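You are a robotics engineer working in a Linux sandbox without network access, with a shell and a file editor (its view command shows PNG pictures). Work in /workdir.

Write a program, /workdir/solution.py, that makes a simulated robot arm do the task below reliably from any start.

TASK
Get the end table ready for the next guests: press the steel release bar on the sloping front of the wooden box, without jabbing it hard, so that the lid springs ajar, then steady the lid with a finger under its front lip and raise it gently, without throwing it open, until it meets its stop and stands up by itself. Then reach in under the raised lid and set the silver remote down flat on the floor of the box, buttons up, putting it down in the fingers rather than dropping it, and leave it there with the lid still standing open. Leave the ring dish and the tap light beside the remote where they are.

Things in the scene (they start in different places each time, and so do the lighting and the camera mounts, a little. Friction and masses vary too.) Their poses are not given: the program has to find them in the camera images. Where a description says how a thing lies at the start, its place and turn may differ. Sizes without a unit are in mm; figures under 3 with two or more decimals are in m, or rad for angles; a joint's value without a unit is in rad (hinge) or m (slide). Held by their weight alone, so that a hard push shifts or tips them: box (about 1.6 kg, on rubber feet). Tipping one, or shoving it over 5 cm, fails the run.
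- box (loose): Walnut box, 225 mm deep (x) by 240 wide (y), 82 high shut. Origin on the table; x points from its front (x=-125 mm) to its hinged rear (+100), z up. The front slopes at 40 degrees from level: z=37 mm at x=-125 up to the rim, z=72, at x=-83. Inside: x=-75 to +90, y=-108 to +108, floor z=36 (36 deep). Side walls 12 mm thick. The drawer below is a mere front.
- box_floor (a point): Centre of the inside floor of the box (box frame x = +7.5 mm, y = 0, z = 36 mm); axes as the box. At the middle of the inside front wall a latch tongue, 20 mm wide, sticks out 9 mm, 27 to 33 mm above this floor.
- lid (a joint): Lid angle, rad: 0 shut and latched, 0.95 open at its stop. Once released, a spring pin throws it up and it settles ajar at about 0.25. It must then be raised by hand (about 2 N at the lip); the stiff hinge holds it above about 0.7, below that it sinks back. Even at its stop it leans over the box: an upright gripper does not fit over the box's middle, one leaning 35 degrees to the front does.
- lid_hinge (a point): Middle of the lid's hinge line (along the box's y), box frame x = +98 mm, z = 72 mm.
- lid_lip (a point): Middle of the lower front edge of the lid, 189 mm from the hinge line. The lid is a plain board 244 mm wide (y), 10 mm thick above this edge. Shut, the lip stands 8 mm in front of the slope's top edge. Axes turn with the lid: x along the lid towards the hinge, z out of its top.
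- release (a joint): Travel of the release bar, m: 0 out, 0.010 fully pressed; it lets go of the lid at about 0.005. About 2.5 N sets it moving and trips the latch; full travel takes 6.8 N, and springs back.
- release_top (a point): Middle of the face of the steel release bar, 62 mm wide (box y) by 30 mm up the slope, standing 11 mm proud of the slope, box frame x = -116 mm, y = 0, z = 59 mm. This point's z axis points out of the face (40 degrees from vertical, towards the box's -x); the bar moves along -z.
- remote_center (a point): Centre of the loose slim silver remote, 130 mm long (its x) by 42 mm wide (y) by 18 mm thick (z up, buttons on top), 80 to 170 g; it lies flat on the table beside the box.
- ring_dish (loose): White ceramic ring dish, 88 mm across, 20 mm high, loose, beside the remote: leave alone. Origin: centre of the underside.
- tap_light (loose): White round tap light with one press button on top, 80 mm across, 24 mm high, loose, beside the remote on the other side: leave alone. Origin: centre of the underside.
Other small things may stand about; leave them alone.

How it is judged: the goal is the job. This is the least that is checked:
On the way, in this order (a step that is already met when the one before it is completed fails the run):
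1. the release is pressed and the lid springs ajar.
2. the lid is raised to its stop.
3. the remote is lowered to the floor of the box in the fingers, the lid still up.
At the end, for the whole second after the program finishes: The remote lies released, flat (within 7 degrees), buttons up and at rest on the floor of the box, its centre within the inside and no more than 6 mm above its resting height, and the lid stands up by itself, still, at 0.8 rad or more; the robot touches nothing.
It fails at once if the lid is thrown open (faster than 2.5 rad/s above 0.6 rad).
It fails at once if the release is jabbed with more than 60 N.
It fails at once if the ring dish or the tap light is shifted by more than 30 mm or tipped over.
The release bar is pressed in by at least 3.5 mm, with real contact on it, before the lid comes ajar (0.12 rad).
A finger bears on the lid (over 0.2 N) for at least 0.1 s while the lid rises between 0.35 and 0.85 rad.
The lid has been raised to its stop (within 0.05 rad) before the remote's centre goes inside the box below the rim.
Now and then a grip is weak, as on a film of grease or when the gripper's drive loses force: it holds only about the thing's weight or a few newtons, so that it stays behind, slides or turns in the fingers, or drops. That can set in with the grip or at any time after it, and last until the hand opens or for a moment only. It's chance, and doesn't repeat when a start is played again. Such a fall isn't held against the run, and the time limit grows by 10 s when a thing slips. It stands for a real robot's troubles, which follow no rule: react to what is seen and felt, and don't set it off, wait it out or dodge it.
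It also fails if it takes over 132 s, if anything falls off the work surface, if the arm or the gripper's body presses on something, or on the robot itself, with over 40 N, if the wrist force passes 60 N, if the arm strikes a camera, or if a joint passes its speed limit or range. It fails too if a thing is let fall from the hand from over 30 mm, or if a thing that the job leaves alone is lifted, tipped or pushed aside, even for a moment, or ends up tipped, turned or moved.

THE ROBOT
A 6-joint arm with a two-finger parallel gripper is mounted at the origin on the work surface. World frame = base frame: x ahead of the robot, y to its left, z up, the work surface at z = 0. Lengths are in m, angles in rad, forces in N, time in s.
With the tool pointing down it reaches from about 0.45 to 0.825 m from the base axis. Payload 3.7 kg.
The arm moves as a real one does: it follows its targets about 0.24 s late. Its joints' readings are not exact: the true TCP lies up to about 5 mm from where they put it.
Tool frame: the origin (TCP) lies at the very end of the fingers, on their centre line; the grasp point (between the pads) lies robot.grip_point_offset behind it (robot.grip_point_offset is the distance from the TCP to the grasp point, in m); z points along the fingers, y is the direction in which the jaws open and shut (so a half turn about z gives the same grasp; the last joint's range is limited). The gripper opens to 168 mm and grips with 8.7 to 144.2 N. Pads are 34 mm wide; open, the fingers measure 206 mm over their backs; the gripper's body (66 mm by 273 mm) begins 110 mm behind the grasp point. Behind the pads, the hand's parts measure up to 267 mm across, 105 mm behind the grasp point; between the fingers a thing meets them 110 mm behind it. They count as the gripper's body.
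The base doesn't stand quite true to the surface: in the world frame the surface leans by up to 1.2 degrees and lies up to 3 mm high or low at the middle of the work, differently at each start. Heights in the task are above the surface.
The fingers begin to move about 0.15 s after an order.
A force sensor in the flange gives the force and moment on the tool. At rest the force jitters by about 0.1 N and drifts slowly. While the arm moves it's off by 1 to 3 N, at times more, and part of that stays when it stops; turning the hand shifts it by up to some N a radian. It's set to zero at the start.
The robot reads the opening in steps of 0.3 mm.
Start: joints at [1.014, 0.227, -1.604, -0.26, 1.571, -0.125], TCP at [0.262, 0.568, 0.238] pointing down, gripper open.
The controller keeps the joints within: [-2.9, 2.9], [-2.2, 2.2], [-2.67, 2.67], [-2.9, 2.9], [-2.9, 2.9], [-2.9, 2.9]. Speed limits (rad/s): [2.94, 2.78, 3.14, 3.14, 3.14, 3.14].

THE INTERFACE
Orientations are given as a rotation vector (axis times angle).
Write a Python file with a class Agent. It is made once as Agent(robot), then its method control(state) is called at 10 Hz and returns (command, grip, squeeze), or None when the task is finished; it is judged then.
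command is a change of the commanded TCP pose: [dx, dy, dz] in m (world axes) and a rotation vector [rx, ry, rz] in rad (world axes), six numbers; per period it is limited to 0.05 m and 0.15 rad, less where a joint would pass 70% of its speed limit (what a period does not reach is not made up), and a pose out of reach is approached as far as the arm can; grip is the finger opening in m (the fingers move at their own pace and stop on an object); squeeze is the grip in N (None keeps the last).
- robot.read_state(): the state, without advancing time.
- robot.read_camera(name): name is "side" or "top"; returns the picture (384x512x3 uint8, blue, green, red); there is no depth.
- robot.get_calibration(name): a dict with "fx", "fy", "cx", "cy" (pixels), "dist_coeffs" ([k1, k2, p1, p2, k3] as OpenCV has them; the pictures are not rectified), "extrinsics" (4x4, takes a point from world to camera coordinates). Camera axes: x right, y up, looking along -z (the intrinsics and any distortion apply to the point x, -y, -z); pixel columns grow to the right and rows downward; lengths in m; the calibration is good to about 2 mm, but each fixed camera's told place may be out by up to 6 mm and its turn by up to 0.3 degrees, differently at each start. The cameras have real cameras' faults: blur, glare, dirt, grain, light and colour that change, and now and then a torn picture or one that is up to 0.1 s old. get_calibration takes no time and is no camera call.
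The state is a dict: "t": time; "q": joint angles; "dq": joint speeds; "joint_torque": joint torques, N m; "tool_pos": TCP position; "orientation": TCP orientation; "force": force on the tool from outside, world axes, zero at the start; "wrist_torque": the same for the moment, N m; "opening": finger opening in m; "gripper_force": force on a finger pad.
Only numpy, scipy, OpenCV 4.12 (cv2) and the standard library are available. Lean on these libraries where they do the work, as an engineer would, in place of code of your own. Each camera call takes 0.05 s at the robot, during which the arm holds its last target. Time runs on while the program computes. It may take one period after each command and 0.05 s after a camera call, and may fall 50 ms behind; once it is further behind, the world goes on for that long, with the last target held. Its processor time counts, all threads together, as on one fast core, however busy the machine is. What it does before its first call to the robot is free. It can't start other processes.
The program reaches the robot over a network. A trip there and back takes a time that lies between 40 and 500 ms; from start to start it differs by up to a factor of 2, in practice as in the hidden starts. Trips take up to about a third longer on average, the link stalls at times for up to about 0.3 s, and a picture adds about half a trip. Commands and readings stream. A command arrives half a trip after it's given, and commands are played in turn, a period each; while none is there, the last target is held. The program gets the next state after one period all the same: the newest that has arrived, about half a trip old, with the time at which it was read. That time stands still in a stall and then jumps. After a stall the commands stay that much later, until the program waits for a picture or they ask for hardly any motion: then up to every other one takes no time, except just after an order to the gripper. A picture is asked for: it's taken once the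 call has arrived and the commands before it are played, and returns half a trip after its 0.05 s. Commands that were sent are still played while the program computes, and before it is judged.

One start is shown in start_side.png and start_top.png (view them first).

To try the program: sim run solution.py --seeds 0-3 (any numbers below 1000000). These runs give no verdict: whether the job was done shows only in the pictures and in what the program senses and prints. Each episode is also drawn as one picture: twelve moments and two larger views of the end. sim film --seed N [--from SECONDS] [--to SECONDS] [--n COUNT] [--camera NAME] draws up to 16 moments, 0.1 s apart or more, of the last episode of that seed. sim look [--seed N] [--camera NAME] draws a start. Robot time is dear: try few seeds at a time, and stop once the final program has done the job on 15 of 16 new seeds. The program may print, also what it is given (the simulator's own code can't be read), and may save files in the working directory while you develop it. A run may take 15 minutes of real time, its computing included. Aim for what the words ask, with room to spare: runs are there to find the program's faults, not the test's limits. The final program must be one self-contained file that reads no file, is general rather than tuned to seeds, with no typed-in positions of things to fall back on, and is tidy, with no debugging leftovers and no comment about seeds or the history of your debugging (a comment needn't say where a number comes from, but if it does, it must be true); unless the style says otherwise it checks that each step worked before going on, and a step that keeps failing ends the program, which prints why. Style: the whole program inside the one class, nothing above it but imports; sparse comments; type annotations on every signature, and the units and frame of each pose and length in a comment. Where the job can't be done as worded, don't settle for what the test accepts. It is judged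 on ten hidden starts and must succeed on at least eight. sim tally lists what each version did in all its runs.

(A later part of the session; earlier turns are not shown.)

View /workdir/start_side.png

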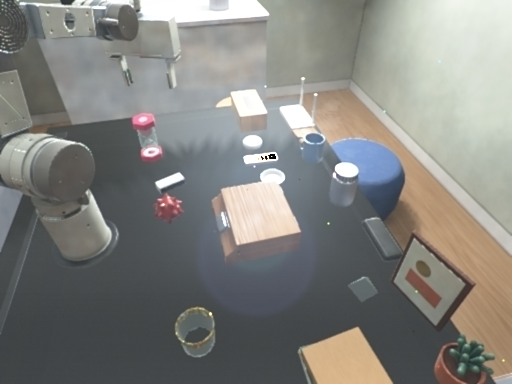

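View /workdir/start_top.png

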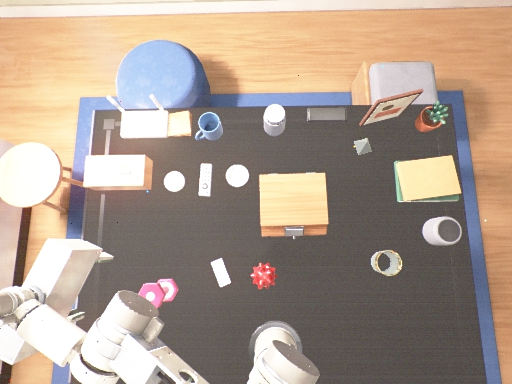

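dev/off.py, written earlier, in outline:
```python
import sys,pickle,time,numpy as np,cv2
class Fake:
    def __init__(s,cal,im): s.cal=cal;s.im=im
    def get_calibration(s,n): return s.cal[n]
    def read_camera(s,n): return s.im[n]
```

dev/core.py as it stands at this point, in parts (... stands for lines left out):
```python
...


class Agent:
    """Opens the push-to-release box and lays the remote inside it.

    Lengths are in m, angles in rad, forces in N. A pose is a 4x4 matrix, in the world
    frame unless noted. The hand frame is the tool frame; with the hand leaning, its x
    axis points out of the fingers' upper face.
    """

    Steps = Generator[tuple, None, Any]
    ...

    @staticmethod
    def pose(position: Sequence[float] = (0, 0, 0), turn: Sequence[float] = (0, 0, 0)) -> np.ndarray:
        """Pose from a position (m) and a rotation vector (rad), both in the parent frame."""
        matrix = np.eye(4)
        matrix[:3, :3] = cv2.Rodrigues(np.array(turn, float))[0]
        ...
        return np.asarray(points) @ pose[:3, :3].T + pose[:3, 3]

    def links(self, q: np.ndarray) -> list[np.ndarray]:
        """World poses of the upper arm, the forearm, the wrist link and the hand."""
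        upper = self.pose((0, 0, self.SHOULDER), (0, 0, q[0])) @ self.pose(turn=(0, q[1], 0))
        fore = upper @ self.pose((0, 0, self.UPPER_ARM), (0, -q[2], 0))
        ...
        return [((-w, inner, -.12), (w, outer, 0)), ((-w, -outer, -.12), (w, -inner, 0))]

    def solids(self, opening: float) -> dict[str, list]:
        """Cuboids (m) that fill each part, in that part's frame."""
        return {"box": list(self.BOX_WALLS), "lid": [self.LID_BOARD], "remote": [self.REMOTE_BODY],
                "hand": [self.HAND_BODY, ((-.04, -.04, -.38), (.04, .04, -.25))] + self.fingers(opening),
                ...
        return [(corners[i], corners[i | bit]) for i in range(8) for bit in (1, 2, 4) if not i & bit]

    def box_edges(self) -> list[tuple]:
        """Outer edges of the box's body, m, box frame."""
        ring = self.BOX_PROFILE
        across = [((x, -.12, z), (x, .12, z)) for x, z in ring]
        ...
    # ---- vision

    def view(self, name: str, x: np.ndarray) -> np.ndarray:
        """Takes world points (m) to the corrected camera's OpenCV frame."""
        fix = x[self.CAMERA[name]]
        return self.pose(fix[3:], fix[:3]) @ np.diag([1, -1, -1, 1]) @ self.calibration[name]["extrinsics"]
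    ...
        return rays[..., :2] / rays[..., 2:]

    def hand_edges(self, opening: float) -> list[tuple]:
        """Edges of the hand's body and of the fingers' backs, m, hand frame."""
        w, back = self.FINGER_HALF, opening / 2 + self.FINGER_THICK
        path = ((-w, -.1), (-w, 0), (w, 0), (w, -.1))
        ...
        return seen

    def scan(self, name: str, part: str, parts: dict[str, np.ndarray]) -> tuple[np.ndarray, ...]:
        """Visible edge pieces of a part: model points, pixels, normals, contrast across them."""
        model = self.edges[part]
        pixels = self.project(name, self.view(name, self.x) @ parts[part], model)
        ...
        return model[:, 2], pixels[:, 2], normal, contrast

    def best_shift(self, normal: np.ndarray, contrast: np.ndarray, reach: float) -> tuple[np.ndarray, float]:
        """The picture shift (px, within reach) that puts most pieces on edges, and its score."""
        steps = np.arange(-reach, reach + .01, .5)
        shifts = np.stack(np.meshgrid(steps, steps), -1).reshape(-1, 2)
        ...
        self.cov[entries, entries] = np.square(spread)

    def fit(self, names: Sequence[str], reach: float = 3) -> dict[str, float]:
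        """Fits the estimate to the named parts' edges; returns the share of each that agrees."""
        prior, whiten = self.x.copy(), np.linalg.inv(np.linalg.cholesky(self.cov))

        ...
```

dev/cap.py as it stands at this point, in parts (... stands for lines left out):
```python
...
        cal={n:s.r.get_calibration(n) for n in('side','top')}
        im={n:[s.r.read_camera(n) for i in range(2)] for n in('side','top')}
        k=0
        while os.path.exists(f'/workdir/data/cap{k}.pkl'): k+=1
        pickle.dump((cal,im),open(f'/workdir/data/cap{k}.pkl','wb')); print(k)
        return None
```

```bash
cd /workdir; cat > solution.py <<'E'
import itertools
from typing import Any, Callable, Generator, Optional, Sequence

import cv2
import numpy as np
from scipy.optimize import least_squares
from scipy.spatial.transform import Rotation


class Agent:
    """Opens the push-to-release box and lays the remote inside it.

    Lengths are in m, angles in rad, forces in N. A pose is a 4x4 matrix, in the world
    frame unless noted. The hand frame is the tool frame; when the hand leans, its x axis
    points out of the fingers' upper face. A path is an array of joint angles, one row a point.
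    """

    Steps = Generator[tuple, None, Any]

    class Failure(Exception):
        """A step could not be done."""

    # Arm links (m), fitted to logged joint angles and TCP poses.
    SHOULDER, UPPER_ARM, FOREARM, OFFSET, WRIST, TOOL = .30958, .3346, .32574, .078, .23016, .31339
    FLANGE = np.array([[0., -1, 0], [0, 0, -1], [1, 0, 0]])  # tool axes in the last link

    # Cuboids as (low corner, high corner), m, each in the frame of its own part.
    HAND_BODY = ((-.033, -.1367, -.2608), (.033, .1367, -.1296))
    LID_BOARD = ((-.189, -.122, 0), (.002, .122, .010))  # origin on the hinge line
    REMOTE_BODY = ((-.065, -.021, -.009), (.065, .021, .009))
    BOX_WALLS = (((-.125, -.12, 0), (.1, .12, .036)), ((-.083, -.12, 0), (-.075, .12, .072)),
                 ((.09, -.12, 0), (.1, .12, .072)), ((-.083, -.12, 0), (.1, -.108, .072)),
                 ((-.083, .108, 0), (.1, .12, .072)), ((-.104, -.12, 0), (-.08, .12, .054)))
    BOX_PROFILE = ((-.125, .002), (-.125, .037), (-.083, .072), (.1, .072), (.1, .002))  # x, z; m, box frame
    HINGE, BAR, FLOOR = (.098, 0, .072), (-.116, 0, .059), (.0075, 0, .036)  # m, box frame
    LIP, FINGER_HALF, FINGER_THICK, REMOTE_HALF = .189, .017, .019, .009  # m
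    SLOPE, LID_STOP = np.radians(40), .95  # rad
    TIP_GAP = .002  # m, of the fingers' lowest edge above the underside of the held remote

    # Layout of the estimate: camera corrections (turn, shift), joint offsets, the table
    # (height, two tilts), the box on it (x, y, yaw), the lid angle, the remote's correction.
    CAMERA = {"side": slice(0, 6), "top": slice(6, 12)}
    JOINTS, TABLE, BOX, LID, REMOTE = slice(12, 18), slice(18, 21), slice(21, 24), 24, slice(25, 31)
    PROFILE = np.arange(-9, 9.01, .5)  # px, samples across an edge
    LYING = (.02, .02, 1e-4, 1e-3, 1e-3, .2)  # spread (m, rad) of a remote lying flat, its own frame

    def __init__(self, robot: Any) -> None:
        self.robot = robot
        self.calibration = {name: robot.get_calibration(name) for name in self.CAMERA}
        self.lens = {name: np.array([[c["fx"], 0, c["cx"]], [0, c["fy"], c["cy"]], [0, 0, 1]])
                     for name, c in self.calibration.items()}
        self.x = np.zeros(31)
        spread = ([.002] * 3 + [.003] * 3) * 2 + [.003] * 6 + [.002, .01, .01]
        self.cov = np.diag(np.square(spread + [1] * 10))
        self.remote_on, self.remote_pose = "table", np.eye(4)  # a part, and the pose in its frame
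        self.edges = {"box": self.pieces(self.box_edges()),
                      "lid": self.pieces(self.cuboid_edges(self.LID_BOARD)),
                      "remote": self.pieces(self.cuboid_edges(self.REMOTE_BODY))}
        self.pictures: dict[str, np.ndarray] = {}
        self.clutter = np.zeros((0, 3))  # m, world points that may be taken up by other things
        self.state: dict[str, Any] = {}
        self.target = np.zeros(6)  # rad, joint readings last commanded
        self.grip, self.squeeze = 0., 20.  # m, N
        self.steps = self.job()

    def control(self, state: dict[str, Any]) -> Optional[tuple]:
        self.state = state
        try:
            return next(self.steps, None)
        except self.Failure as reason:
            print(f"Giving up: {reason}")
            return None

    # ---- geometry

    @staticmethod
    def pose(position: Sequence[float] = (0, 0, 0), turn: Sequence[float] = (0, 0, 0)) -> np.ndarray:
        """Pose from a position (m) and a rotation vector (rad), both in the parent frame."""
        matrix = np.eye(4)
        matrix[:3, :3] = cv2.Rodrigues(np.array(turn, float))[0]
        matrix[:3, 3] = position
        return matrix

    @staticmethod
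    def apply(pose: np.ndarray, points: Any) -> np.ndarray:
        return np.asarray(points) @ pose[:3, :3].T + pose[:3, 3]

    def leaning(self, position: Sequence[float], lean: float) -> np.ndarray:
        """Hand pose in a parent frame (m): pointing down, tilted by lean (rad) towards its +x."""
        return self.pose(position, (0, -lean, 0)) @ np.diag([1, -1, -1, 1])

    def links(self, q: np.ndarray) -> list[np.ndarray]:
        """World poses of the upper arm, the forearm, the wrist link and the hand."""
        upper = self.pose((0, 0, self.SHOULDER), (0, 0, q[0])) @ self.pose(turn=(0, q[1], 0))
        fore = upper @ self.pose((0, 0, self.UPPER_ARM), (0, -q[2], 0))
        wrist = fore @ self.pose((0, 0, self.FOREARM), (0, q[3], 0))
        hand = (wrist @ self.pose((0, self.OFFSET, self.WRIST), (0, 0, q[4]))
                @ self.pose((0, -self.TOOL, 0), (0, -q[5], 0)))
        hand[:3, :3] = hand[:3, :3] @ self.FLANGE
        return [upper, fore, wrist, hand]

    def joints(self, hand: np.ndarray) -> np.ndarray:
        """Joint angles (elbow up) for a world pose of the hand; a straight elbow if out of reach."""
        centre = hand[:3, 3] - self.TOOL * hand[:3, 2]
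        out = np.sqrt(max(centre[0] ** 2 + centre[1] ** 2 - self.OFFSET ** 2, 0))
        q1 = np.arctan2(centre[1], centre[0]) - np.arctan2(self.OFFSET, out)
        turn = self.pose(turn=(0, 0, -q1))[:3, :3] @ hand[:3, :3] @ self.FLANGE.T
        pitch, q5, spin = Rotation.from_matrix(turn).as_euler("YZY")
        dx = out - self.WRIST * np.sin(pitch)
        dz = centre[2] - self.SHOULDER - self.WRIST * np.cos(pitch)
        a, b = self.UPPER_ARM, self.FOREARM
        bend = np.arccos(np.clip((dx * dx + dz * dz - a * a - b * b) / (2 * a * b), -1, 1))
        q2 = np.arctan2(dx, dz) - np.arctan2(b * np.sin(bend), a + b * np.cos(bend))
        return np.array([q1, q2, -bend, pitch - q2 - bend, q5, -spin])

    def frames(self, x: Optional[np.ndarray] = None) -> dict[str, np.ndarray]:
        """World poses of all parts, for the estimate x and the latest joint readings."""
        x = self.x if x is None else x
        height, tilt_x, tilt_y = x[self.TABLE]
        box_x, box_y, box_yaw = x[self.BOX]
        parts = dict(zip(("upper", "fore", "wrist", "hand"), self.links(self.state["q"] + x[self.JOINTS])))
        # The table's height and tilts are taken 0.6 m ahead of the base, mid-reach.
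        parts["table"] = self.pose((.6, 0, height), (tilt_x, tilt_y, 0)) @ self.pose((-.6, 0, 0))
        parts["box"] = parts["table"] @ self.pose((box_x, box_y, 0), (0, 0, box_yaw))
        parts["lid"] = parts["box"] @ self.pose(self.HINGE, (0, x[self.LID], 0))
        parts["remote"] = (parts[self.remote_on] @ self.remote_pose
                           @ self.pose(x[self.REMOTE][:3], x[self.REMOTE][3:]))
        return parts

    def solids(self, opening: float) -> dict[str, list]:
        """Cuboids (m) that fill each part, in that part's frame."""
        w, inner, outer = self.FINGER_HALF, opening / 2, opening / 2 + self.FINGER_THICK
        return {"box": list(self.BOX_WALLS), "lid": [self.LID_BOARD], "remote": [self.REMOTE_BODY],
                "hand": [self.HAND_BODY, ((-.04, -.04, -.38), (.04, .04, -.26)),
                         ((-.028, -outer - .03, -.13), (.028, outer + .03, -.116)),
                         ((-w, inner, -.12), (w, outer, 0)), ((-w, -outer, -.12), (w, -inner, 0))],
                "wrist": [((-.05, -.08, -.05), (.05, .11, .05)), ((-.04, .04, 0), (.04, .115, .24))],
                "fore": [((-.05, -.05, 0), (.05, .05, .33))],
                "upper": [((-.075, -.11, -.075), (.075, .11, .41))]}

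    @staticmethod
    def cuboid_edges(cuboid: tuple) -> list[tuple]:
        corners = list(itertools.product(*zip(*cuboid)))
        return [(corners[i], corners[i | bit]) for i in range(8) for bit in (1, 2, 4) if not i & bit]

    def box_edges(self) -> list[tuple]:
        """Outer edges of the box's body, m, box frame."""
        ring = self.BOX_PROFILE
        across = [((x, -.12, z), (x, .12, z)) for x, z in ring]
        return across + [((a[0], y, a[1]), (b[0], y, b[1]))
                         for y in (-.12, .12) for a, b in zip(ring, ring[1:] + ring[:1])]

    def hand_edges(self, opening: float) -> list[tuple]:
        """Edges of the hand's body and of the fingers' backs, m, hand frame."""
        w, back = self.FINGER_HALF, opening / 2 + self.FINGER_THICK
        rim = ((-w, -.1), (-w, 0), (w, 0), (w, -.1))
        return self.cuboid_edges(self.HAND_BODY) + [((a[0], y, a[1]), (b[0], y, b[1]))
                                                    for y in (-back, back) for a, b in zip(rim, rim[1:])]

    @staticmethod
    def pieces(edges: list[tuple]) -> np.ndarray:
        """Cuts edges into pieces of about 0.035 m; returns five points on each piece."""
        result = []
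        for a, b in np.array(edges, float):
            count = int(round(np.linalg.norm(b - a) / .035))
            result += [a + np.outer((k + np.linspace(.15, .85, 5)) / count, b - a) for k in range(count)]
        return np.array(result)

    # ---- vision

    def view(self, name: str, x: np.ndarray) -> np.ndarray:
        """Takes world points (m) to the corrected camera's OpenCV frame."""
        fix = x[self.CAMERA[name]]
        return self.pose(fix[3:], fix[:3]) @ np.diag([1, -1, -1, 1]) @ self.calibration[name]["extrinsics"]

    def project(self, name: str, to_camera: np.ndarray, points: np.ndarray) -> np.ndarray:
        rays = self.apply(to_camera, points) @ self.lens[name].T
        return rays[..., :2] / rays[..., 2:]

    def photograph(self) -> None:
        self.edges["hand"] = self.pieces(self.hand_edges(self.state["opening"]))
        for name in self.CAMERA:
            raw = self.robot.read_camera(name).copy()
            # The brightest glare comes out black.
            burnt = cv2.dilate(np.uint8(raw.max(2) < 12), np.ones((3, 3), np.uint8)) > 0
            raw[burnt & (cv2.dilate(raw.min(2), np.ones((9, 9), np.uint8)) > 250)] = 255
            flat = cv2.undistort(np.float32(raw), self.lens[name], np.asarray(self.calibration[name]["dist_coeffs"]))
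            self.pictures[name] = cv2.GaussianBlur(flat, (0, 0), .6)

    def unhidden(self, name: str, parts: dict[str, np.ndarray], points: np.ndarray, outline: str = "") -> np.ndarray:
        """Which world points (m) the camera sees past the known solids, with no `outline` part behind."""
        eye = np.linalg.inv(self.view(name, self.x))[:3, 3]
        seen = np.ones(points.shape[:-1], bool)
        for part, cuboids in self.solids(self.state["opening"]).items():
            inverse = np.linalg.inv(parts[part])
            start = self.apply(inverse, eye)
            ray = (self.apply(inverse, points) - start + 1e-12)[..., None, :]
            low, high = np.array(cuboids).transpose(1, 0, 2)
            a, b = (low + 3e-4 - start) / ray, (high - 3e-4 - start) / ray
            enter, leave = np.minimum(a, b).max(-1), np.maximum(a, b).min(-1)
            seen &= ~((enter < leave) & ((enter < 1) | (part == outline))).any(-1)
        return seen

    def scan(self, name: str, part: str, parts: dict[str, np.ndarray]) -> tuple[np.ndarray, ...]:
        """Visible edge pieces of a part: model points, pixels, normals, contrast across them."""
        model = self.edges[part]
        pixels = self.project(name, self.view(name, self.x) @ parts[part], model)
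        along = pixels[:, -1] - pixels[:, 0]
        length = np.linalg.norm(along, axis=1)
        height, width = self.pictures[name].shape[:2]
        outline = part if part == "hand" else ""  # the hand's inner edges have misleading trim
        keep = ((length > 3) & ((pixels > 10) & (pixels < (width - 10, height - 10))).all((1, 2))
                & self.unhidden(name, parts, self.apply(parts[part], model[:, ::2]), outline).all(1))
        model, pixels = model[keep], pixels[keep]
        normal = along[keep, ::-1] * (1, -1) / length[keep, None]
        contrast = np.zeros((len(model), len(self.PROFILE)))
        if len(model):
            grid = pixels[:, :, None] + self.PROFILE[:, None] * normal[:, None, None]
            colours = cv2.remap(self.pictures[name], np.float32(grid.reshape(len(model), -1, 2)),
                                None, cv2.INTER_CUBIC).reshape(*grid.shape[:3], 3).mean(1)
            contrast = np.linalg.norm(np.gradient(colours, .5, axis=1), axis=2)
        return model[:, 2], pixels[:, 2], normal, contrast

    def best_shift(self, normal: np.ndarray, contrast: np.ndarray, reach: float) -> tuple[np.ndarray, float]:
        """The picture shift (px, within reach) that puts most pieces on edges, and its score."""
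        steps = np.arange(-reach, reach + .01, .5)
        shifts = np.stack(np.meshgrid(steps, steps), -1).reshape(-1, 2)
        index = np.rint((shifts @ normal.T - self.PROFILE[0]) * 2).astype(int)
        strength = contrast / (contrast + 30)
        strength = strength - strength.mean(1, keepdims=True)
        score = strength[np.arange(len(normal)), index].sum(1)
        best = np.argmax(score * (1 - .004 * (shifts ** 2).sum(1)))
        return shifts[best], float(score[best])

    def choose(self, part: str, options: Sequence, put: Callable[[Any], None], reach: float) -> None:
        """Puts into the estimate the option for a part that both pictures support best."""
        scores = []
        for option in options:
            put(option)
            parts = self.frames()
            scores.append(sum(self.best_shift(*self.scan(name, part, parts)[2:], reach)[1] for name in self.CAMERA))
        put(options[int(np.argmax(scores))])

    def match(self, name: str, part: str, reach: float) -> tuple:
        """Model points, the edge pixels found for them, their normals, and the number sought."""
        model, pixels, normal, contrast = self.scan(name, part, self.frames())
        expected = normal @ self.best_shift(normal, contrast, reach)[0]
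        before, middle, after = contrast[:, :-2], contrast[:, 1:-1], contrast[:, 2:]
        offset = self.PROFILE[1:-1] + .25 * (after - before) / np.maximum(2 * middle - before - after, 1e-6)
        miss = np.abs(offset - expected[:, None])
        peak = (middle > before) & (middle >= after) & (middle > 8) & (miss < 1.3 + .1 * reach)
        merit = peak * np.sqrt(middle) / (1 + miss ** 2)
        rows = np.flatnonzero(peak.any(1))
        found = pixels[rows] + normal[rows] * offset[rows, merit[rows].argmax(1), None]
        return model[rows], found, normal[rows], len(model)

    def fit(self, names: Sequence[str], reach: float) -> dict[str, float]:
        """Fits the estimate to the named parts' edges; returns the share of each that agrees."""
        prior, whiten = self.x.copy(), np.linalg.inv(np.linalg.cholesky(self.cov))

        def misses(x: np.ndarray) -> dict[tuple, np.ndarray]:
            parts = self.frames(x)
            views = {name: self.view(name, x) for name in self.CAMERA}
            return {(name, part): ((self.project(name, views[name] @ parts[part], model) - found) * normal).sum(1)
                    for (name, part), (model, found, normal, _) in matches.items()}

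        def residuals(x: np.ndarray) -> np.ndarray:
            soft = .5 * np.arcsinh(np.concatenate(list(misses(x).values())) / .5)
            return np.concatenate([soft / .7, whiten @ (x - prior)])

        for span in (reach, reach // 2, 0):
            matches = {(name, part): self.match(name, part, span) for name in self.CAMERA for part in names}
            result = least_squares(residuals, self.x, method="lm", ftol=1e-3, x_scale="jac")
            self.x = result.x
        self.cov = np.linalg.inv(result.jac.T @ result.jac)
        left = misses(self.x)
        return {part: sum((np.abs(left[name, part]) < .8).sum() for name in self.CAMERA)
                / max(sum(matches[name, part][3] for name in self.CAMERA), 6) for part in names}

    def put(self, index: Any, value: Any, spread: Any) -> None:
        """Replaces some entries of the estimate by a guess with the given spread."""
        self.x[index] = value
        self.cov[index, :] = self.cov[:, index] = 0
        entries = np.arange(len(self.x))[index]
        self.cov[entries, entries] = np.square(spread)

    def put_remote(self, parent: str, pose: np.ndarray, spread: Sequence[float]) -> None:
        """Guesses the remote's pose in the frame of the part that bears it."""
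        self.remote_on, self.remote_pose = parent, pose
        self.put(self.REMOTE, 0, spread)

    def rectangles(self, size: tuple[float, float], height: float, yaws: np.ndarray, band: float) -> list[tuple]:
        """Likeliest bright rectangles within reach in the top picture, as (x, y, yaw), table frame.

        The size, the height above the table and the width of the bands compared are in m.
        """
        cell, count = .004, 330  # m per cell, cells per side
        picture = self.pictures["top"] @ np.float32([.1, .3, .6])
        to_camera = self.view("top", self.x) @ self.frames()["table"]
        half, width, grid = np.array(size) / 2 / cell, int(round(band / cell)), np.arange(count) * cell
        found = []
        for yaw in yaws:
            plane = self.pose((.55, 0, height), (0, 0, yaw)) @ self.pose((-grid[-1] / 2, -grid[-1] / 2, 0))
            warp = self.lens["top"] @ (to_camera @ plane)[:3, [0, 1, 3]] * (cell, cell, 1)
            flat = cv2.warpPerspective(picture, warp, (count, count), flags=cv2.INTER_LINEAR | cv2.WARP_INVERSE_MAP)
            score = np.zeros_like(flat)
            for axis in (0, 1):
                long = int(half[1 - axis]) | 1
                mean = cv2.blur(flat, (long, width) if axis else (width, long))
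                for side, end in itertools.product((-1, 1), repeat=2):
                    inner, outer = (np.roll(mean, (int(round(side * (half[axis] + gap))), end * (long // 2)),
                                            (1 - axis, axis)) for gap in (-width / 2 - .5, width / 2 + .5))
                    score += np.log(np.maximum(inner - outer, 0) + 6)
            xs, ys = (plane[k, 3] + np.add.outer(plane[k, 1] * grid, plane[k, 0] * grid) for k in (0, 1))
            score *= (np.abs(np.hypot(xs, ys) - .62) < .22) & (xs > .2)
            for _ in range(2):
                _, value, _, (column, row) = cv2.minMaxLoc(score)
                found.append((value, xs[row, column], ys[row, column], yaw))
                cv2.circle(score, (column, row), 12, 0, -1)
        result: list[tuple] = []
        for _, x, y, yaw in sorted(found, reverse=True):
            if all(np.hypot(x - other[0], y - other[1]) > .04 for other in result):
                result.append((x, y, yaw))
        return result[:3]

    def remotes_on_table(self) -> list[np.ndarray]:
        """Likeliest poses of the remote lying on the table, table frame."""
        places = self.rectangles((.13, .042), .016, np.radians(np.arange(-90, 90, 6)), .008)
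        return [self.pose((x, y, self.REMOTE_HALF), (0, 0, yaw)) for x, y, yaw in places]

    def map_clutter(self) -> None:
        """Keeps the points 0.07 m or more above the table that stand out from it in both pictures."""
        parts = self.frames()
        points = np.mgrid[.1:.95:.02, -.7:.7:.02, .07:.18:.025].reshape(3, -1).T
        points = points[(np.hypot(points[:, 0], points[:, 1]) > .2)
                        & (np.abs(self.apply(np.linalg.inv(parts["box"]), points)[:, :2]).max(1) > .17)
                        & (np.linalg.norm(points[:, :2] - parts["remote"][:2, 3], axis=1) > .15)]
        for name, picture in self.pictures.items():
            smooth = cv2.GaussianBlur(picture, (0, 0), 1.5)
            mask = np.uint8(cv2.morphologyEx(smooth, cv2.MORPH_TOPHAT, np.ones((51, 51), np.uint8)).max(2) > 45)
            mask = cv2.morphologyEx(mask, cv2.MORPH_CLOSE, np.ones((11, 11), np.uint8))
            pixels = np.float32(self.project(name, self.view(name, self.x), points))
            points = points[cv2.remap(mask, pixels[None], None, cv2.INTER_NEAREST)[0] > 0]
        self.clutter = points

    def survey(self) -> None:
        """Finds the shut box and the remote."""
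        start, cov = self.x, self.cov
        for _ in range(3):
            self.x, self.cov = start.copy(), cov.copy()
            self.photograph()
            self.put(self.LID, 0, 1e-4)
            places = self.rectangles((.222, .244), .075, np.radians(np.arange(-40, 41, 4)), .012)
            # The box's origin lies 0.011 m behind the middle of its outline.
            boxes = [(x + .011 * np.cos(yaw), y + .011 * np.sin(yaw), yaw) for x, y, yaw in places]
            self.choose("lid", boxes, lambda box: self.put(self.BOX, box, (.03, .03, .1)), 5)
            self.choose("remote", self.remotes_on_table(), lambda at: self.put_remote("table", at, self.LYING), 5)
            share = self.fit(("box", "lid", "remote"), 6)
            if share["lid"] > .55 and share["remote"] > .45:
                self.map_clutter()
                return
        raise self.Failure("the box and the remote cannot both be found in the pictures")

    def look(self, guess: Optional[Callable[[], None]] = None, needed: str = "hand") -> Steps:
        """Refits everything from new pictures, after an optional search; False if `needed` is not seen."""
        yield from self.settle()
        before = self.x, self.cov, self.remote_on, self.remote_pose
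        for _ in range(2):
            self.photograph()
            self.x, self.cov = self.x.copy(), self.cov.copy()
            self.cov[self.BOX, self.BOX] += np.diag([.001, .001, .005]) ** 2
            if guess:
                guess()
            share = self.fit(("hand", "box", "lid", "remote"), 4)
            if min(share["hand"], share[needed]) > .45:
                return True
            self.x, self.cov, self.remote_on, self.remote_pose = before
        return False

    def lid_angle(self) -> Steps:
        """Measures the lid's angle (rad)."""
        def guess() -> None:
            self.choose("lid", np.arange(0, 1.01, .025), lambda angle: self.put(self.LID, angle, .05), 1)

        if not (yield from self.look(guess, "lid")):
            raise self.Failure("the lid cannot be made out in the pictures")
        return self.x[self.LID]

    # ---- planning

    def here(self) -> np.ndarray:
        """Joint angles that the arm has been sent to, corrected for the readings' offsets."""
        return self.target + self.x[self.JOINTS]

    def line(self, start: np.ndarray, *poses: np.ndarray) -> np.ndarray:
        """Path that takes the hand from the joint angles `start` straight through world poses."""
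        path, last = [start], self.links(start)[-1]
        for goal in poses:
            shift = goal[:3, 3] - last[:3, 3]
            turn = Rotation.from_matrix(goal[:3, :3] @ last[:3, :3].T).as_rotvec()
            count = int(max(np.linalg.norm(shift) / .02, np.linalg.norm(turn) / .1)) + 1
            for share in np.arange(1, count + 1) / count:
                between = self.pose(last[:3, 3] + share * shift, share * turn)
                between[:3, :3] = between[:3, :3] @ last[:3, :3]
                path.append(self.joints(between))
            last = goal
        return np.unwrap(path, axis=0)

    @staticmethod
    def swing(*stops: np.ndarray) -> np.ndarray:
        """Path straight through sets of joint angles."""
        return np.vstack([np.linspace(a, b, int(np.abs(b - a).max() / .08) + 2) for a, b in zip(stops, stops[1:])])

    def merit(self, path: np.ndarray, opening: float, held: Optional[np.ndarray] = None,
              contact: bool = False) -> float:
        """Room (m) that a path leaves to limits and things, up to 0.025; not positive if unsafe.

        `held` is the remote's pose in the hand frame; with `contact` the fingers may touch the box.
        """
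        bend = -path[:, 2]
        room = .25 * min(2.65 - bend.max(), bend.min() - .3, 2.75 - np.abs(path[:, 3]).max(),
                         1.2 - np.abs(path[:, 4] - np.pi / 2).max(), 2.87 - np.abs(path[:, 5]).max(), .1)
        if room <= 0:
            return room
        parts, solids = self.frames(), self.solids(opening)
        board = np.mgrid[-.189:0:10j, -.122:.122:13j, 0:.01:2j].reshape(3, -1).T
        box = np.vstack([self.apply(parts["lid"], board),
                         self.apply(parts["box"], self.edges["box"][:, ::2].reshape(-1, 3))])
        points, crowding = np.vstack([box, self.clutter]), 0.
        for q in path:
            _, _, wrist, hand = self.links(q)
            # The wrist's housing has to clear the base column and the table.
            room = min(room, np.hypot(wrist[0, 3], wrist[1, 3]) - .128, wrist[2, 3] - .11)
            bodies = [(hand, solids["hand"][:3 if contact else None]), (wrist, solids["wrist"])]
            if held is not None:
                bodies.append((hand @ held, solids["remote"]))
            for frame, cuboids in bodies:
                local = (points - frame[:3, 3]) @ frame[:3, :3]
                low, high = np.array(cuboids).transpose(1, 2, 0)[..., None]
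                outside = np.maximum(np.maximum(low - local.T[:, None], local.T[:, None] - high), 0)
                gaps = np.sqrt((outside ** 2).sum(0).min(0))
                room = min(room, gaps[:len(box)].min() - .008)
                crowding = max(crowding, 1 - gaps[len(box):].min(initial=1) / .025)
            if room <= 0:
                return room
        return room * (1 - .8 * crowding)

    def travel(self, goal: np.ndarray, opening: float) -> tuple[float, np.ndarray]:
        """Merit and path of the empty hand to a world pose, rising over things where it has to."""
        start, options = self.here(), []
        ends = self.links(start)[-1], goal
        for height in (.2, .3, .36):  # m, of the TCP on the way
            up, down = (self.pose((0, 0, max(height - end[2, 3], 0))) @ end for end in ends)
            rise, fall = self.line(start, up), self.line(self.joints(down), goal)
            path = np.vstack([rise, self.swing(rise[-1], fall[0]), fall])
            options.append((self.merit(path, opening), path))
            if options[-1][0] > .015:
                break
        return max(options, key=lambda option: option[0])

    def pressing(self, depth: float, lean: float) -> np.ndarray:
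        """World pose of the hand with its fingertips' far edge `depth` (m) into the bar's face."""
        inward = np.array([np.sin(self.SLOPE), 0, -np.cos(self.SLOPE)])
        return self.frames()["box"] @ self.leaning(self.BAR + depth * inward, lean) @ self.pose((-self.FINGER_HALF, 0, 0))

    def lifting(self, angle: float, gap: float, style: tuple, back: float = 0) -> np.ndarray:
        """World pose of the hand `gap` (m) short of the lip of a lid at `angle`, drawn `back` (m).

        The style is the place along the lip (m, box y) and a sideways slant (rad) that saves reach.
        """
        along, slant = style
        lip = self.apply(self.pose(self.HINGE, (0, angle, 0)), (-self.LIP, along, 0))
        under = np.interp(angle, (.15, .25, .6), (.012, .02, .028))  # m of finger beyond the lip
        return (self.frames()["box"] @ self.leaning(lip, np.radians(32))
                @ self.pose((-self.FINGER_HALF - gap, 0, under - back), (slant, 0, 0)))

    def plan_lift(self) -> tuple:
        def merit(style: tuple) -> float:
            poses = [self.lifting(.25, .015, style, .03), self.lifting(.2, .01, style),
                     self.lifting(.6, 0, style), self.lifting(self.LID_STOP, 0, style),
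                     self.lifting(self.LID_STOP, .04, style, .02)]
            return self.merit(self.line(self.joints(poses[0]), *poses[1:])[::2], 0, contact=True)

        lid, self.x[self.LID] = self.x[self.LID], 0  # the lid moves ahead of the hand
        options = [(merit(style), style) for slant in np.radians([0, 12, 22, 32])
                   for style in ((.07, -slant), (-.07, slant))]
        self.x[self.LID] = lid
        best, style = max(options, key=lambda option: min(option[0], .018) - .005 * abs(option[1][1]))
        if best <= 0:
            raise self.Failure("the lid's lip is out of the arm's reach")
        return style

    def grasp(self, lean: float, flip: float) -> np.ndarray:
        """Hand pose in the remote's frame, leaning along it, the pads' overlap about its centre."""
        height = self.TIP_GAP - self.REMOTE_HALF + self.FINGER_HALF * np.sin(lean)
        return self.pose(turn=(0, 0, flip)) @ self.leaning((.011, 0, height), lean)

    def entry(self, held: np.ndarray, side: float, bay: float, dip: float) -> list[np.ndarray]:
        """World poses of the hand that bring the remote from beside the box to just over its floor.

        `held` is the remote's pose in the hand frame, `side` the sign of the box's y it comes from
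        and `bay` (m, box y) where it goes. Dipping its far end (rad) lets the arm pass nearer the base.
        """
        x, z = -.03 - .06 * dip, .1 + .065 * np.sin(dip)
        rest = self.FLOOR[2] + self.REMOTE_HALF
        stops = [((x, .2 * side, z), dip), ((x, bay, z), dip), ((-.002, bay, .088), 0),
                 ((self.FLOOR[0], bay, .072), 0), ((self.FLOOR[0], bay, rest + .006), 0)]
        box = self.frames()["box"]
        return [box @ self.pose(at, (0, pitch, 0)) @ np.linalg.inv(held) for at, pitch in stops]

    def plan_carry(self, grasp: np.ndarray, held: np.ndarray) -> tuple[float, tuple, np.ndarray]:
        """Merit, style of entry and path to its start, from a grasp (world pose of the hand)."""
        where = self.apply(np.linalg.inv(self.frames()["box"]), grasp[:3, 3])
        side, start = np.sign(where[1]), self.joints(grasp)
        best = (-1., (), np.array([start]))
        for dip, bay in itertools.product(np.radians([0, 12, 22, 30]), (.038 * side, -.038 * side)):
            poses = self.entry(held, side, bay, dip)
            inside = self.merit(self.line(self.joints(poses[0]), *poses[1:])[::2], .042, contact=True)
            inside *= 1 - .4 * dip - .05 * (bay * side < 0)
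            if inside > best[0]:
                best = (inside, (side, bay, dip), best[2])
        inside, style, _ = best
        if inside <= 0:
            return best
        gate = self.entry(held, *style)[0]
        box_y = self.frames()["box"][:3, 1]
        options = []
        for height, wide in ((.055, 0), (.1, 0), (.06, .08), (.12, .08), (.12, .16), (.26, 0)):  # m
            rise = self.line(start, self.pose((0, 0, height)) @ grasp)
            last = self.line(self.joints(self.pose(wide * side * box_y + (0, 0, max(height - .12, 0))) @ gate), gate)
            path = np.vstack([rise, self.swing(rise[-1], last[0]), last])
            options.append((self.merit(path[len(rise) - 1:], .042, held), path))
            if options[-1][0] > .012:
                break
        outside, path = max(options, key=lambda option: option[0])
        return min(inside, outside), style, path

    def plan_pick(self) -> tuple[float, float]:
        """Lean and flip (rad) of a grasp that can be reached and that lets the remote into the box."""
        remote, best = self.frames()["remote"], (0., ())
        for lean, flip in itertools.product(np.radians([35, 30]), (0, np.pi)):
            grasp = remote @ self.grasp(lean, flip)
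            above = self.pose((0, 0, .06)) @ grasp
            merit = self.merit(self.line(self.joints(above), grasp), .08, contact=True)
            if merit > best[0]:
                merit = min(merit, self.plan_carry(grasp, np.linalg.inv(self.grasp(lean, 0)))[0])
            if merit > best[0]:
                best = (merit * 1.2, (lean, flip))
        if not best[1]:
            raise self.Failure("no grasp of the remote is within reach and clear of the box")
        return best[1]

    # ---- motion

    def step(self, q: Optional[np.ndarray] = None) -> tuple:
        """One period's command, to the corrected joint angles q or holding still."""
        before = self.links(self.target)[-1]
        if q is not None:
            self.target = q - self.x[self.JOINTS]
        after = self.links(self.target)[-1]
        turn = Rotation.from_matrix(after[:3, :3] @ before[:3, :3].T).as_rotvec()
        return np.concatenate([after[:3, 3] - before[:3, 3], turn]), self.grip, self.squeeze

    def lag(self) -> np.ndarray:
        """How far the TCP was last read short of its target, m, world axes."""
        return self.links(self.target)[-1][:3, 3] - self.state["tool_pos"]

    def settle(self) -> Steps:
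        for _ in range(20):
            yield self.step()
            if np.linalg.norm(self.lag()) < .0015 and np.abs(self.state["dq"]).max() < .02:
                return

    def follow(self, path: np.ndarray, speed: float, alarm: Optional[Callable[[], bool]] = None) -> Steps:
        """Runs a path smoothly at up to `speed` (m/s); False if the alarm stopped it."""
        tips = np.array([self.links(q)[-1][:3, 3] for q in path])
        spans = np.maximum(np.linalg.norm(np.diff(tips, axis=0), axis=1) / speed,
                           np.abs(np.diff(path, axis=0)).max(1) / min(1., 8 * speed))
        times = np.concatenate([[0], np.cumsum(spans)])
        ticks = np.arange(-.3, times[-1] + .5, .1)
        smooth = [np.convolve(np.interp(ticks, times, joint), np.ones(5) / 5, "valid") for joint in path.T]
        for q in np.transpose(smooth):
            if alarm and alarm():
                return False
            yield self.step(q)
        return True

    def move(self, poses: Sequence[np.ndarray], speed: float, alarm: Optional[Callable[[], bool]] = None) -> Steps:
        return (yield from self.follow(self.line(self.here(), *poses), speed, alarm))

    def go(self, goal: np.ndarray, what: str) -> Steps:
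        merit, path = self.travel(goal, self.grip)
        if merit <= 0:
            raise self.Failure(f"there is no clear way to {what}")
        yield from self.follow(path, .3)

    def shifted(self, shift: Any) -> np.ndarray:
        """The hand's commanded world pose, moved by a shift (m, world axes)."""
        return self.pose(shift) @ self.links(self.here())[-1]

    def resting_force(self) -> Steps:
        """Mean force (N, world axes) once the arm has stopped."""
        yield from self.settle()
        readings = []
        for _ in range(3):
            readings.append(self.state["force"])
            yield self.step()
        return np.mean(readings, axis=0)

    def push_alarm(self, limit: float) -> Callable[[], bool]:
        """Alarm for a change in force of more than `limit` (N) from now."""
        zero = np.array(self.state["force"])
        return lambda: bool(np.linalg.norm(self.state["force"] - zero) > limit)

    def feel(self, direction: np.ndarray, distance: float, force: float) -> Steps:
        """Creeps along a world direction until resisted by `force` (N); returns the way gone (m) or None.

        The target stays just ahead of the last reading, so that a late reading does no harm.
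        """
        zero = yield from self.resting_force()
        start, origin, sent = self.shifted((0, 0, 0)), np.array(self.state["tool_pos"]), 0.
        for _ in range(int(distance / .0002) + 15):
            gone = (self.state["tool_pos"] - origin) @ direction
            if (zero - self.state["force"]) @ direction > force:
                yield self.step(self.joints(self.pose(gone * direction) @ start))
                return gone
            if gone > distance - .0005:
                break
            sent = max(sent, min(sent + .0006, gone + .003, distance))
            yield self.step(self.joints(self.pose(sent * direction) @ start))
        return None

    def set_fingers(self, opening: float) -> Steps:
        """Orders an opening (m) and waits until the fingers reach it or grip something."""
        closing, self.grip = opening < self.state["opening"], opening
        for _ in range(30):
            yield self.step()
            if abs(self.state["opening"] - opening) < .002 or closing and self.state["gripper_force"] > self.squeeze / 2:
                return

    # ---- the job

    def job(self) -> Steps:
        self.target = np.array(self.state["q"])
        self.survey()
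        yield from self.open_lid()
        yield from self.stow_remote()
        print("Done: the remote lies in the box and the lid stands open.")

    def press_release(self, style: tuple) -> Steps:
        """Presses the bar, a little deeper each try, until the lid is ajar; returns its angle."""
        lean = 0.
        above = self.pose((0, 0, .03))
        yield from self.go(above @ self.pressing(-.012, lean), "the release bar")
        if not (yield from self.look()):
            raise self.Failure("the hand is not seen where the arm should have put it")
        for depth in (.0075, .0095, .012):  # m
            yield from self.move([self.pressing(-.012, lean), self.pressing(-.005, lean)], .08)
            yield from self.settle()
            yield from self.move([self.pressing(depth, lean)], .012, self.push_alarm(12))
            yield from self.settle()
            yield from self.move([self.pressing(-.015, lean), above @ self.pressing(-.015, lean),
                                  self.lifting(.25, .015, style, .03)], .12)
            angle = yield from self.lid_angle()
            if angle > .12:
                return angle
            yield from self.move([above @ self.pressing(-.012, lean)], .12)
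        raise self.Failure("the lid does not come ajar when the bar is pressed")

    def open_lid(self) -> Steps:
        style = self.plan_lift()
        angle = yield from self.press_release(style)
        for _ in range(3):
            yield from self.move([self.lifting(angle, .01, style, .03), self.lifting(angle, .01, style)], .08)
            yield from self.settle()
            arc = [self.lifting(a, 0, style) for a in np.linspace(min(angle, .91), .91, 12)]
            if (yield from self.move(arc, .04, self.push_alarm(12))):
                yield from self.feel(arc[-1][:3, 0], .015, 2)
                yield from self.settle()
            yield from self.move([self.shifted(-.03 * arc[-1][:3, 0])], .05)
            yield from self.move([self.lifting(self.LID_STOP, .04, style, .02)], .1)
            angle = yield from self.lid_angle()
            if angle > self.LID_STOP - .035:
                return
            yield from self.move([self.lifting(angle, .03, style, .03)], .1)
        raise self.Failure("the lid does not stay up at its stop")

    def holding(self) -> bool:
        return abs(self.state["opening"] - .042) < .006

    def stow_remote(self) -> Steps:
        lean, flip = self.plan_pick()
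        up = self.frames()["table"][:3, 2]
        self.grip = .08
        yield from self.go(self.pose(.05 * up) @ self.frames()["remote"] @ self.grasp(lean, flip), "the remote")
        yield from self.look()
        grasp = self.frames()["remote"] @ self.grasp(lean, flip)
        yield from self.move([self.pose(.03 * up) @ grasp, self.pose(.004 * up) @ grasp], .06)
        gone = yield from self.feel(-up, .014, 3)
        yield from self.move([self.shifted(self.TIP_GAP * up)], .02)
        self.squeeze = 40
        yield from self.set_fingers(0)
        held = np.linalg.inv(self.grasp(lean, 0))
        _, style, path = self.plan_carry(self.shifted((0, 0, 0)), held)
        if not (yield from self.follow(path, .2, lambda: not self.holding())):
            yield from self.look()
            raise self.Failure("lost")
        self.put_remote("hand", held, (.004, .001, .002, .02, .1, .02))
        yield from self.look(None, "remote")
        parts = self.frames()
        held = np.linalg.inv(parts["hand"]) @ parts["remote"]
        poses = self.entry(held, *style)
        ok = yield from self.move(poses[:2], .15, lambda: not self.holding())
        ok = ok and (yield from self.move(poses[2:], .05, lambda: not self.holding()))
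        if not ok:
            yield from self.look()
            raise self.Failure("lost")
        gone = yield from self.feel(-up, .014, 3)
        yield from self.settle()
        parts = self.frames()
        at = self.apply(np.linalg.inv(parts["box"]), parts["remote"][:3, 3])
        self.put_remote("box", self.pose((at[0], at[1], .045)), self.LYING)
        yield from self.set_fingers(.066)
        yield from self.move([self.shifted(.02 * up), poses[2], poses[1], self.pose(.04 * up) @ poses[1]], .1)
        yield from self.look(None, "remote")
E
cat > dev/plan.py <<'E'
from off import *
sys.path.insert(0,'.')
from solution import Agent
def trial(a):
    t=time.time(); a.target=Q0.copy(); o=[]
    try:
        a.x[a.LID]=0
        m,p=a.travel(a.pose((0,0,.03))@a.pressing(-.012,0),0); o.append(f'go {m*1e3:.0f}')
        m=a.merit(a.line(p[-1],a.pressing(.01,0)),0,contact=True);o.append(f'press {m*1e3:.0f}')
        st=a.plan_lift(); o.append(f'lift {st[0]} {np.degrees(st[1]):.0f}')
        a.x[a.LID]=.25
        p=a.line(p[-1],a.pose((0,0,.03))@a.pressing(-.015,0),a.lifting(.25,.015,st,.03)); o.append(f'm {a.merit(p,0,contact=True)*1e3:.0f}')
        a.x[a.LID]=.95; a.target=a.joints(a.lifting(.95,.04,st,.02))
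        l,f=a.plan_pick(); g=a.frames()['remote']@a.grasp(l,f)
        m,p=a.travel(a.pose((0,0,.05))@g,.08); z=max(a.links(q)[-1][2,3] for q in p)
        o.append(f'pick {np.degrees(l):.0f} q6 {p[-1][5]:.1f} trav {m*1e3:.0f} z{z:.2f}')
        m2,s,p=a.plan_carry(g,np.linalg.inv(a.grasp(l,0))); z=[a.links(q)[-1][2,3] for q in p]
        o.append(f'carry {m2*1e3:.0f} bay{s[0]*s[1]:+.2f} dip {np.degrees(s[2]):.0f} z{max(z):.2f} zmin{min(z[5:]):.2f}')
        ok=min(m,m2)>0
    except a.Failure as e: o.append('FAIL '+str(e)); ok=False
    return ok,' | '.join(o)+f' {time.time()-t:.1f}s'
if __name__=='__main__':
  out=[]
  for k in range(20):
    cal,im=pickle.load(open(f'data/cap{k}.pkl','rb'))
    a=Agent(Fake(cal,{n:im[n][0] for n in im})); a.state=dict(q=Q0,opening=.168); a.survey()
    print(k,len(a.clutter),*trial(a))
    v=im['top'][0].copy()
    P=a.clutter[np.argsort(a.clutter[:,2])]
    for p,u in zip(P,a.project('top',a.view('top',a.x),P*[1,1,0])): cv2.circle(v,(int(u[0]),int(u[1])),2,(0,255-int((p[2]-.07)*2500),int((p[2]-.07)*2500)),-1)
    out.append(v[80:340])
  cv2.imwrite('m1.png',np.vstack([np.hstack(out[i:i+4]) for i in range(0,20,4)]))
E
OMP_NUM_THREADS=1 python3 dev/plan.py
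```

View /workdir/m1.png

```text
0 1078 True go 25 | press 25 | lift 0.07 -0 | m 25 | pick 35 q6 -0.6 trav 23 z0.30 | carry 4 bay+0.04 dip 0 z0.10 zmin0.07 0.8s
1 1821 True go 25 | press 25 | lift -0.07 0 | m 25 | pick 35 q6 1.0 trav 20 z0.30 | carry 16 bay+0.04 dip 22 z0.13 zmin0.10 0.7s
2 1420 True go 25 | press 25 | lift 0.07 -0 | m 25 | pick 35 q6 0.6 trav 23 z0.30 | carry 3 bay+0.04 dip 22 z0.12 zmin0.07 0.4s
3 924 True go 25 | press 25 | lift -0.07 22 | m 25 | pick 30 q6 -0.4 trav 2 z0.30 | carry 8 bay+0.04 dip 12 z0.13 zmin0.10 0.4s
4 1048 True go 25 | press 25 | lift 0.07 -0 | m 25 | pick 30 q6 0.3 trav 23 z0.30 | carry 5 bay-0.04 dip 22 z0.13 zmin0.08 0.4s
5 1421 True go 25 | press 25 | lift -0.07 12 | m 25 | pick 35 q6 -1.8 trav 16 z0.30 | carry 16 bay+0.04 dip 22 z0.12 zmin0.07 0.7s
6 1477 True go 25 | press 25 | lift 0.07 -0 | m 25 | pick 30 q6 -0.1 trav 16 z0.30 | carry 4 bay-0.04 dip 22 z0.13 zmin0.11 0.5s
7 1469 True go 25 | press 25 | lift -0.07 12 | m 25 | pick 35 q6 0.9 trav 7 z0.36 | carry 11 bay+0.04 dip 0 z0.27 zmin0.10 0.4s
8 1331 False go 25 | press 25 | lift 0.07 -0 | m 23 | pick 35 q6 -2.8 trav -8 z0.20 | carry 9 bay+0.04 dip 22 z0.12 zmin0.09 0.8s
9 1256 True go 25 | press 25 | lift -0.07 12 | m 25 | pick 35 q6 -0.6 trav 3 z0.36 | carry 13 bay+0.04 dip 22 z0.14 zmin0.11 0.4s
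10 962 True go 25 | press 25 | lift 0.07 -12 | m 25 | pick 30 q6 1.8 trav 16 z0.30 | carry 7 bay+0.04 dip 12 z0.27 zmin0.10 0.9s
11 743 True go 25 | press 25 | lift 0.07 -0 | m 25 | pick 35 q6 -1.3 trav 23 z0.30 | carry 4 bay+0.04 dip 0 z0.13 zmin0.09 0.9s
12 1622 True go 25 | press 25 | lift -0.07 22 | m 25 | pick 35 q6 -1.4 trav 12 z0.36 | carry 19 bay+0.04 dip 0 z0.10 zmin0.06 0.6s
13 1255 True go 25 | press 25 | lift -0.07 32 | m 25 | pick 35 q6 0.3 trav 1 z0.36 | carry 5 bay-0.04 dip 0 z0.10 zmin0.07 0.4s
14 976 True go 25 | press 25 | lift -0.07 0 | m 25 | pick 35 q6 -1.8 trav 23 z0.30 | carry 11 bay+0.04 dip 30 z0.13 zmin0.07 0.5s
15 1426 True go 25 | press 25 | lift 0.07 -12 | m 24 | pick 30 q6 -1.7 trav 3 z0.36 | carry 5 bay+0.04 dip 22 z0.12 zmin0.09 0.6s
16 1404 True go 25 | press 25 | lift -0.07 0 | m 25 | pick 35 q6 -2.7 trav 22 z0.30 | carry 8 bay+0.04 dip 0 z0.27 zmin0.10 0.9s
17 1302 True go 25 | press 25 | lift 0.07 -12 | m 25 | pick 35 q6 -2.0 trav 16 z0.36 | carry 4 bay+0.04 dip 0 z0.10 zmin0.04 0.6s
18 1645 True go 25 | press 25 | lift -0.07 22 | m 18 | pick 35 q6 -0.7 trav 2 z0.36 | carry 18 bay+0.04 dip 12 z0.13 zmin0.10 0.3s
19 1355 True go 25 | press 25 | lift -0.07 32 | m -4 | pick 35 q6 -1.0 trav 6 z0.36 | carry 17 bay-0.04 dip 0 z0.27 zmin0.10 0.7s
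```

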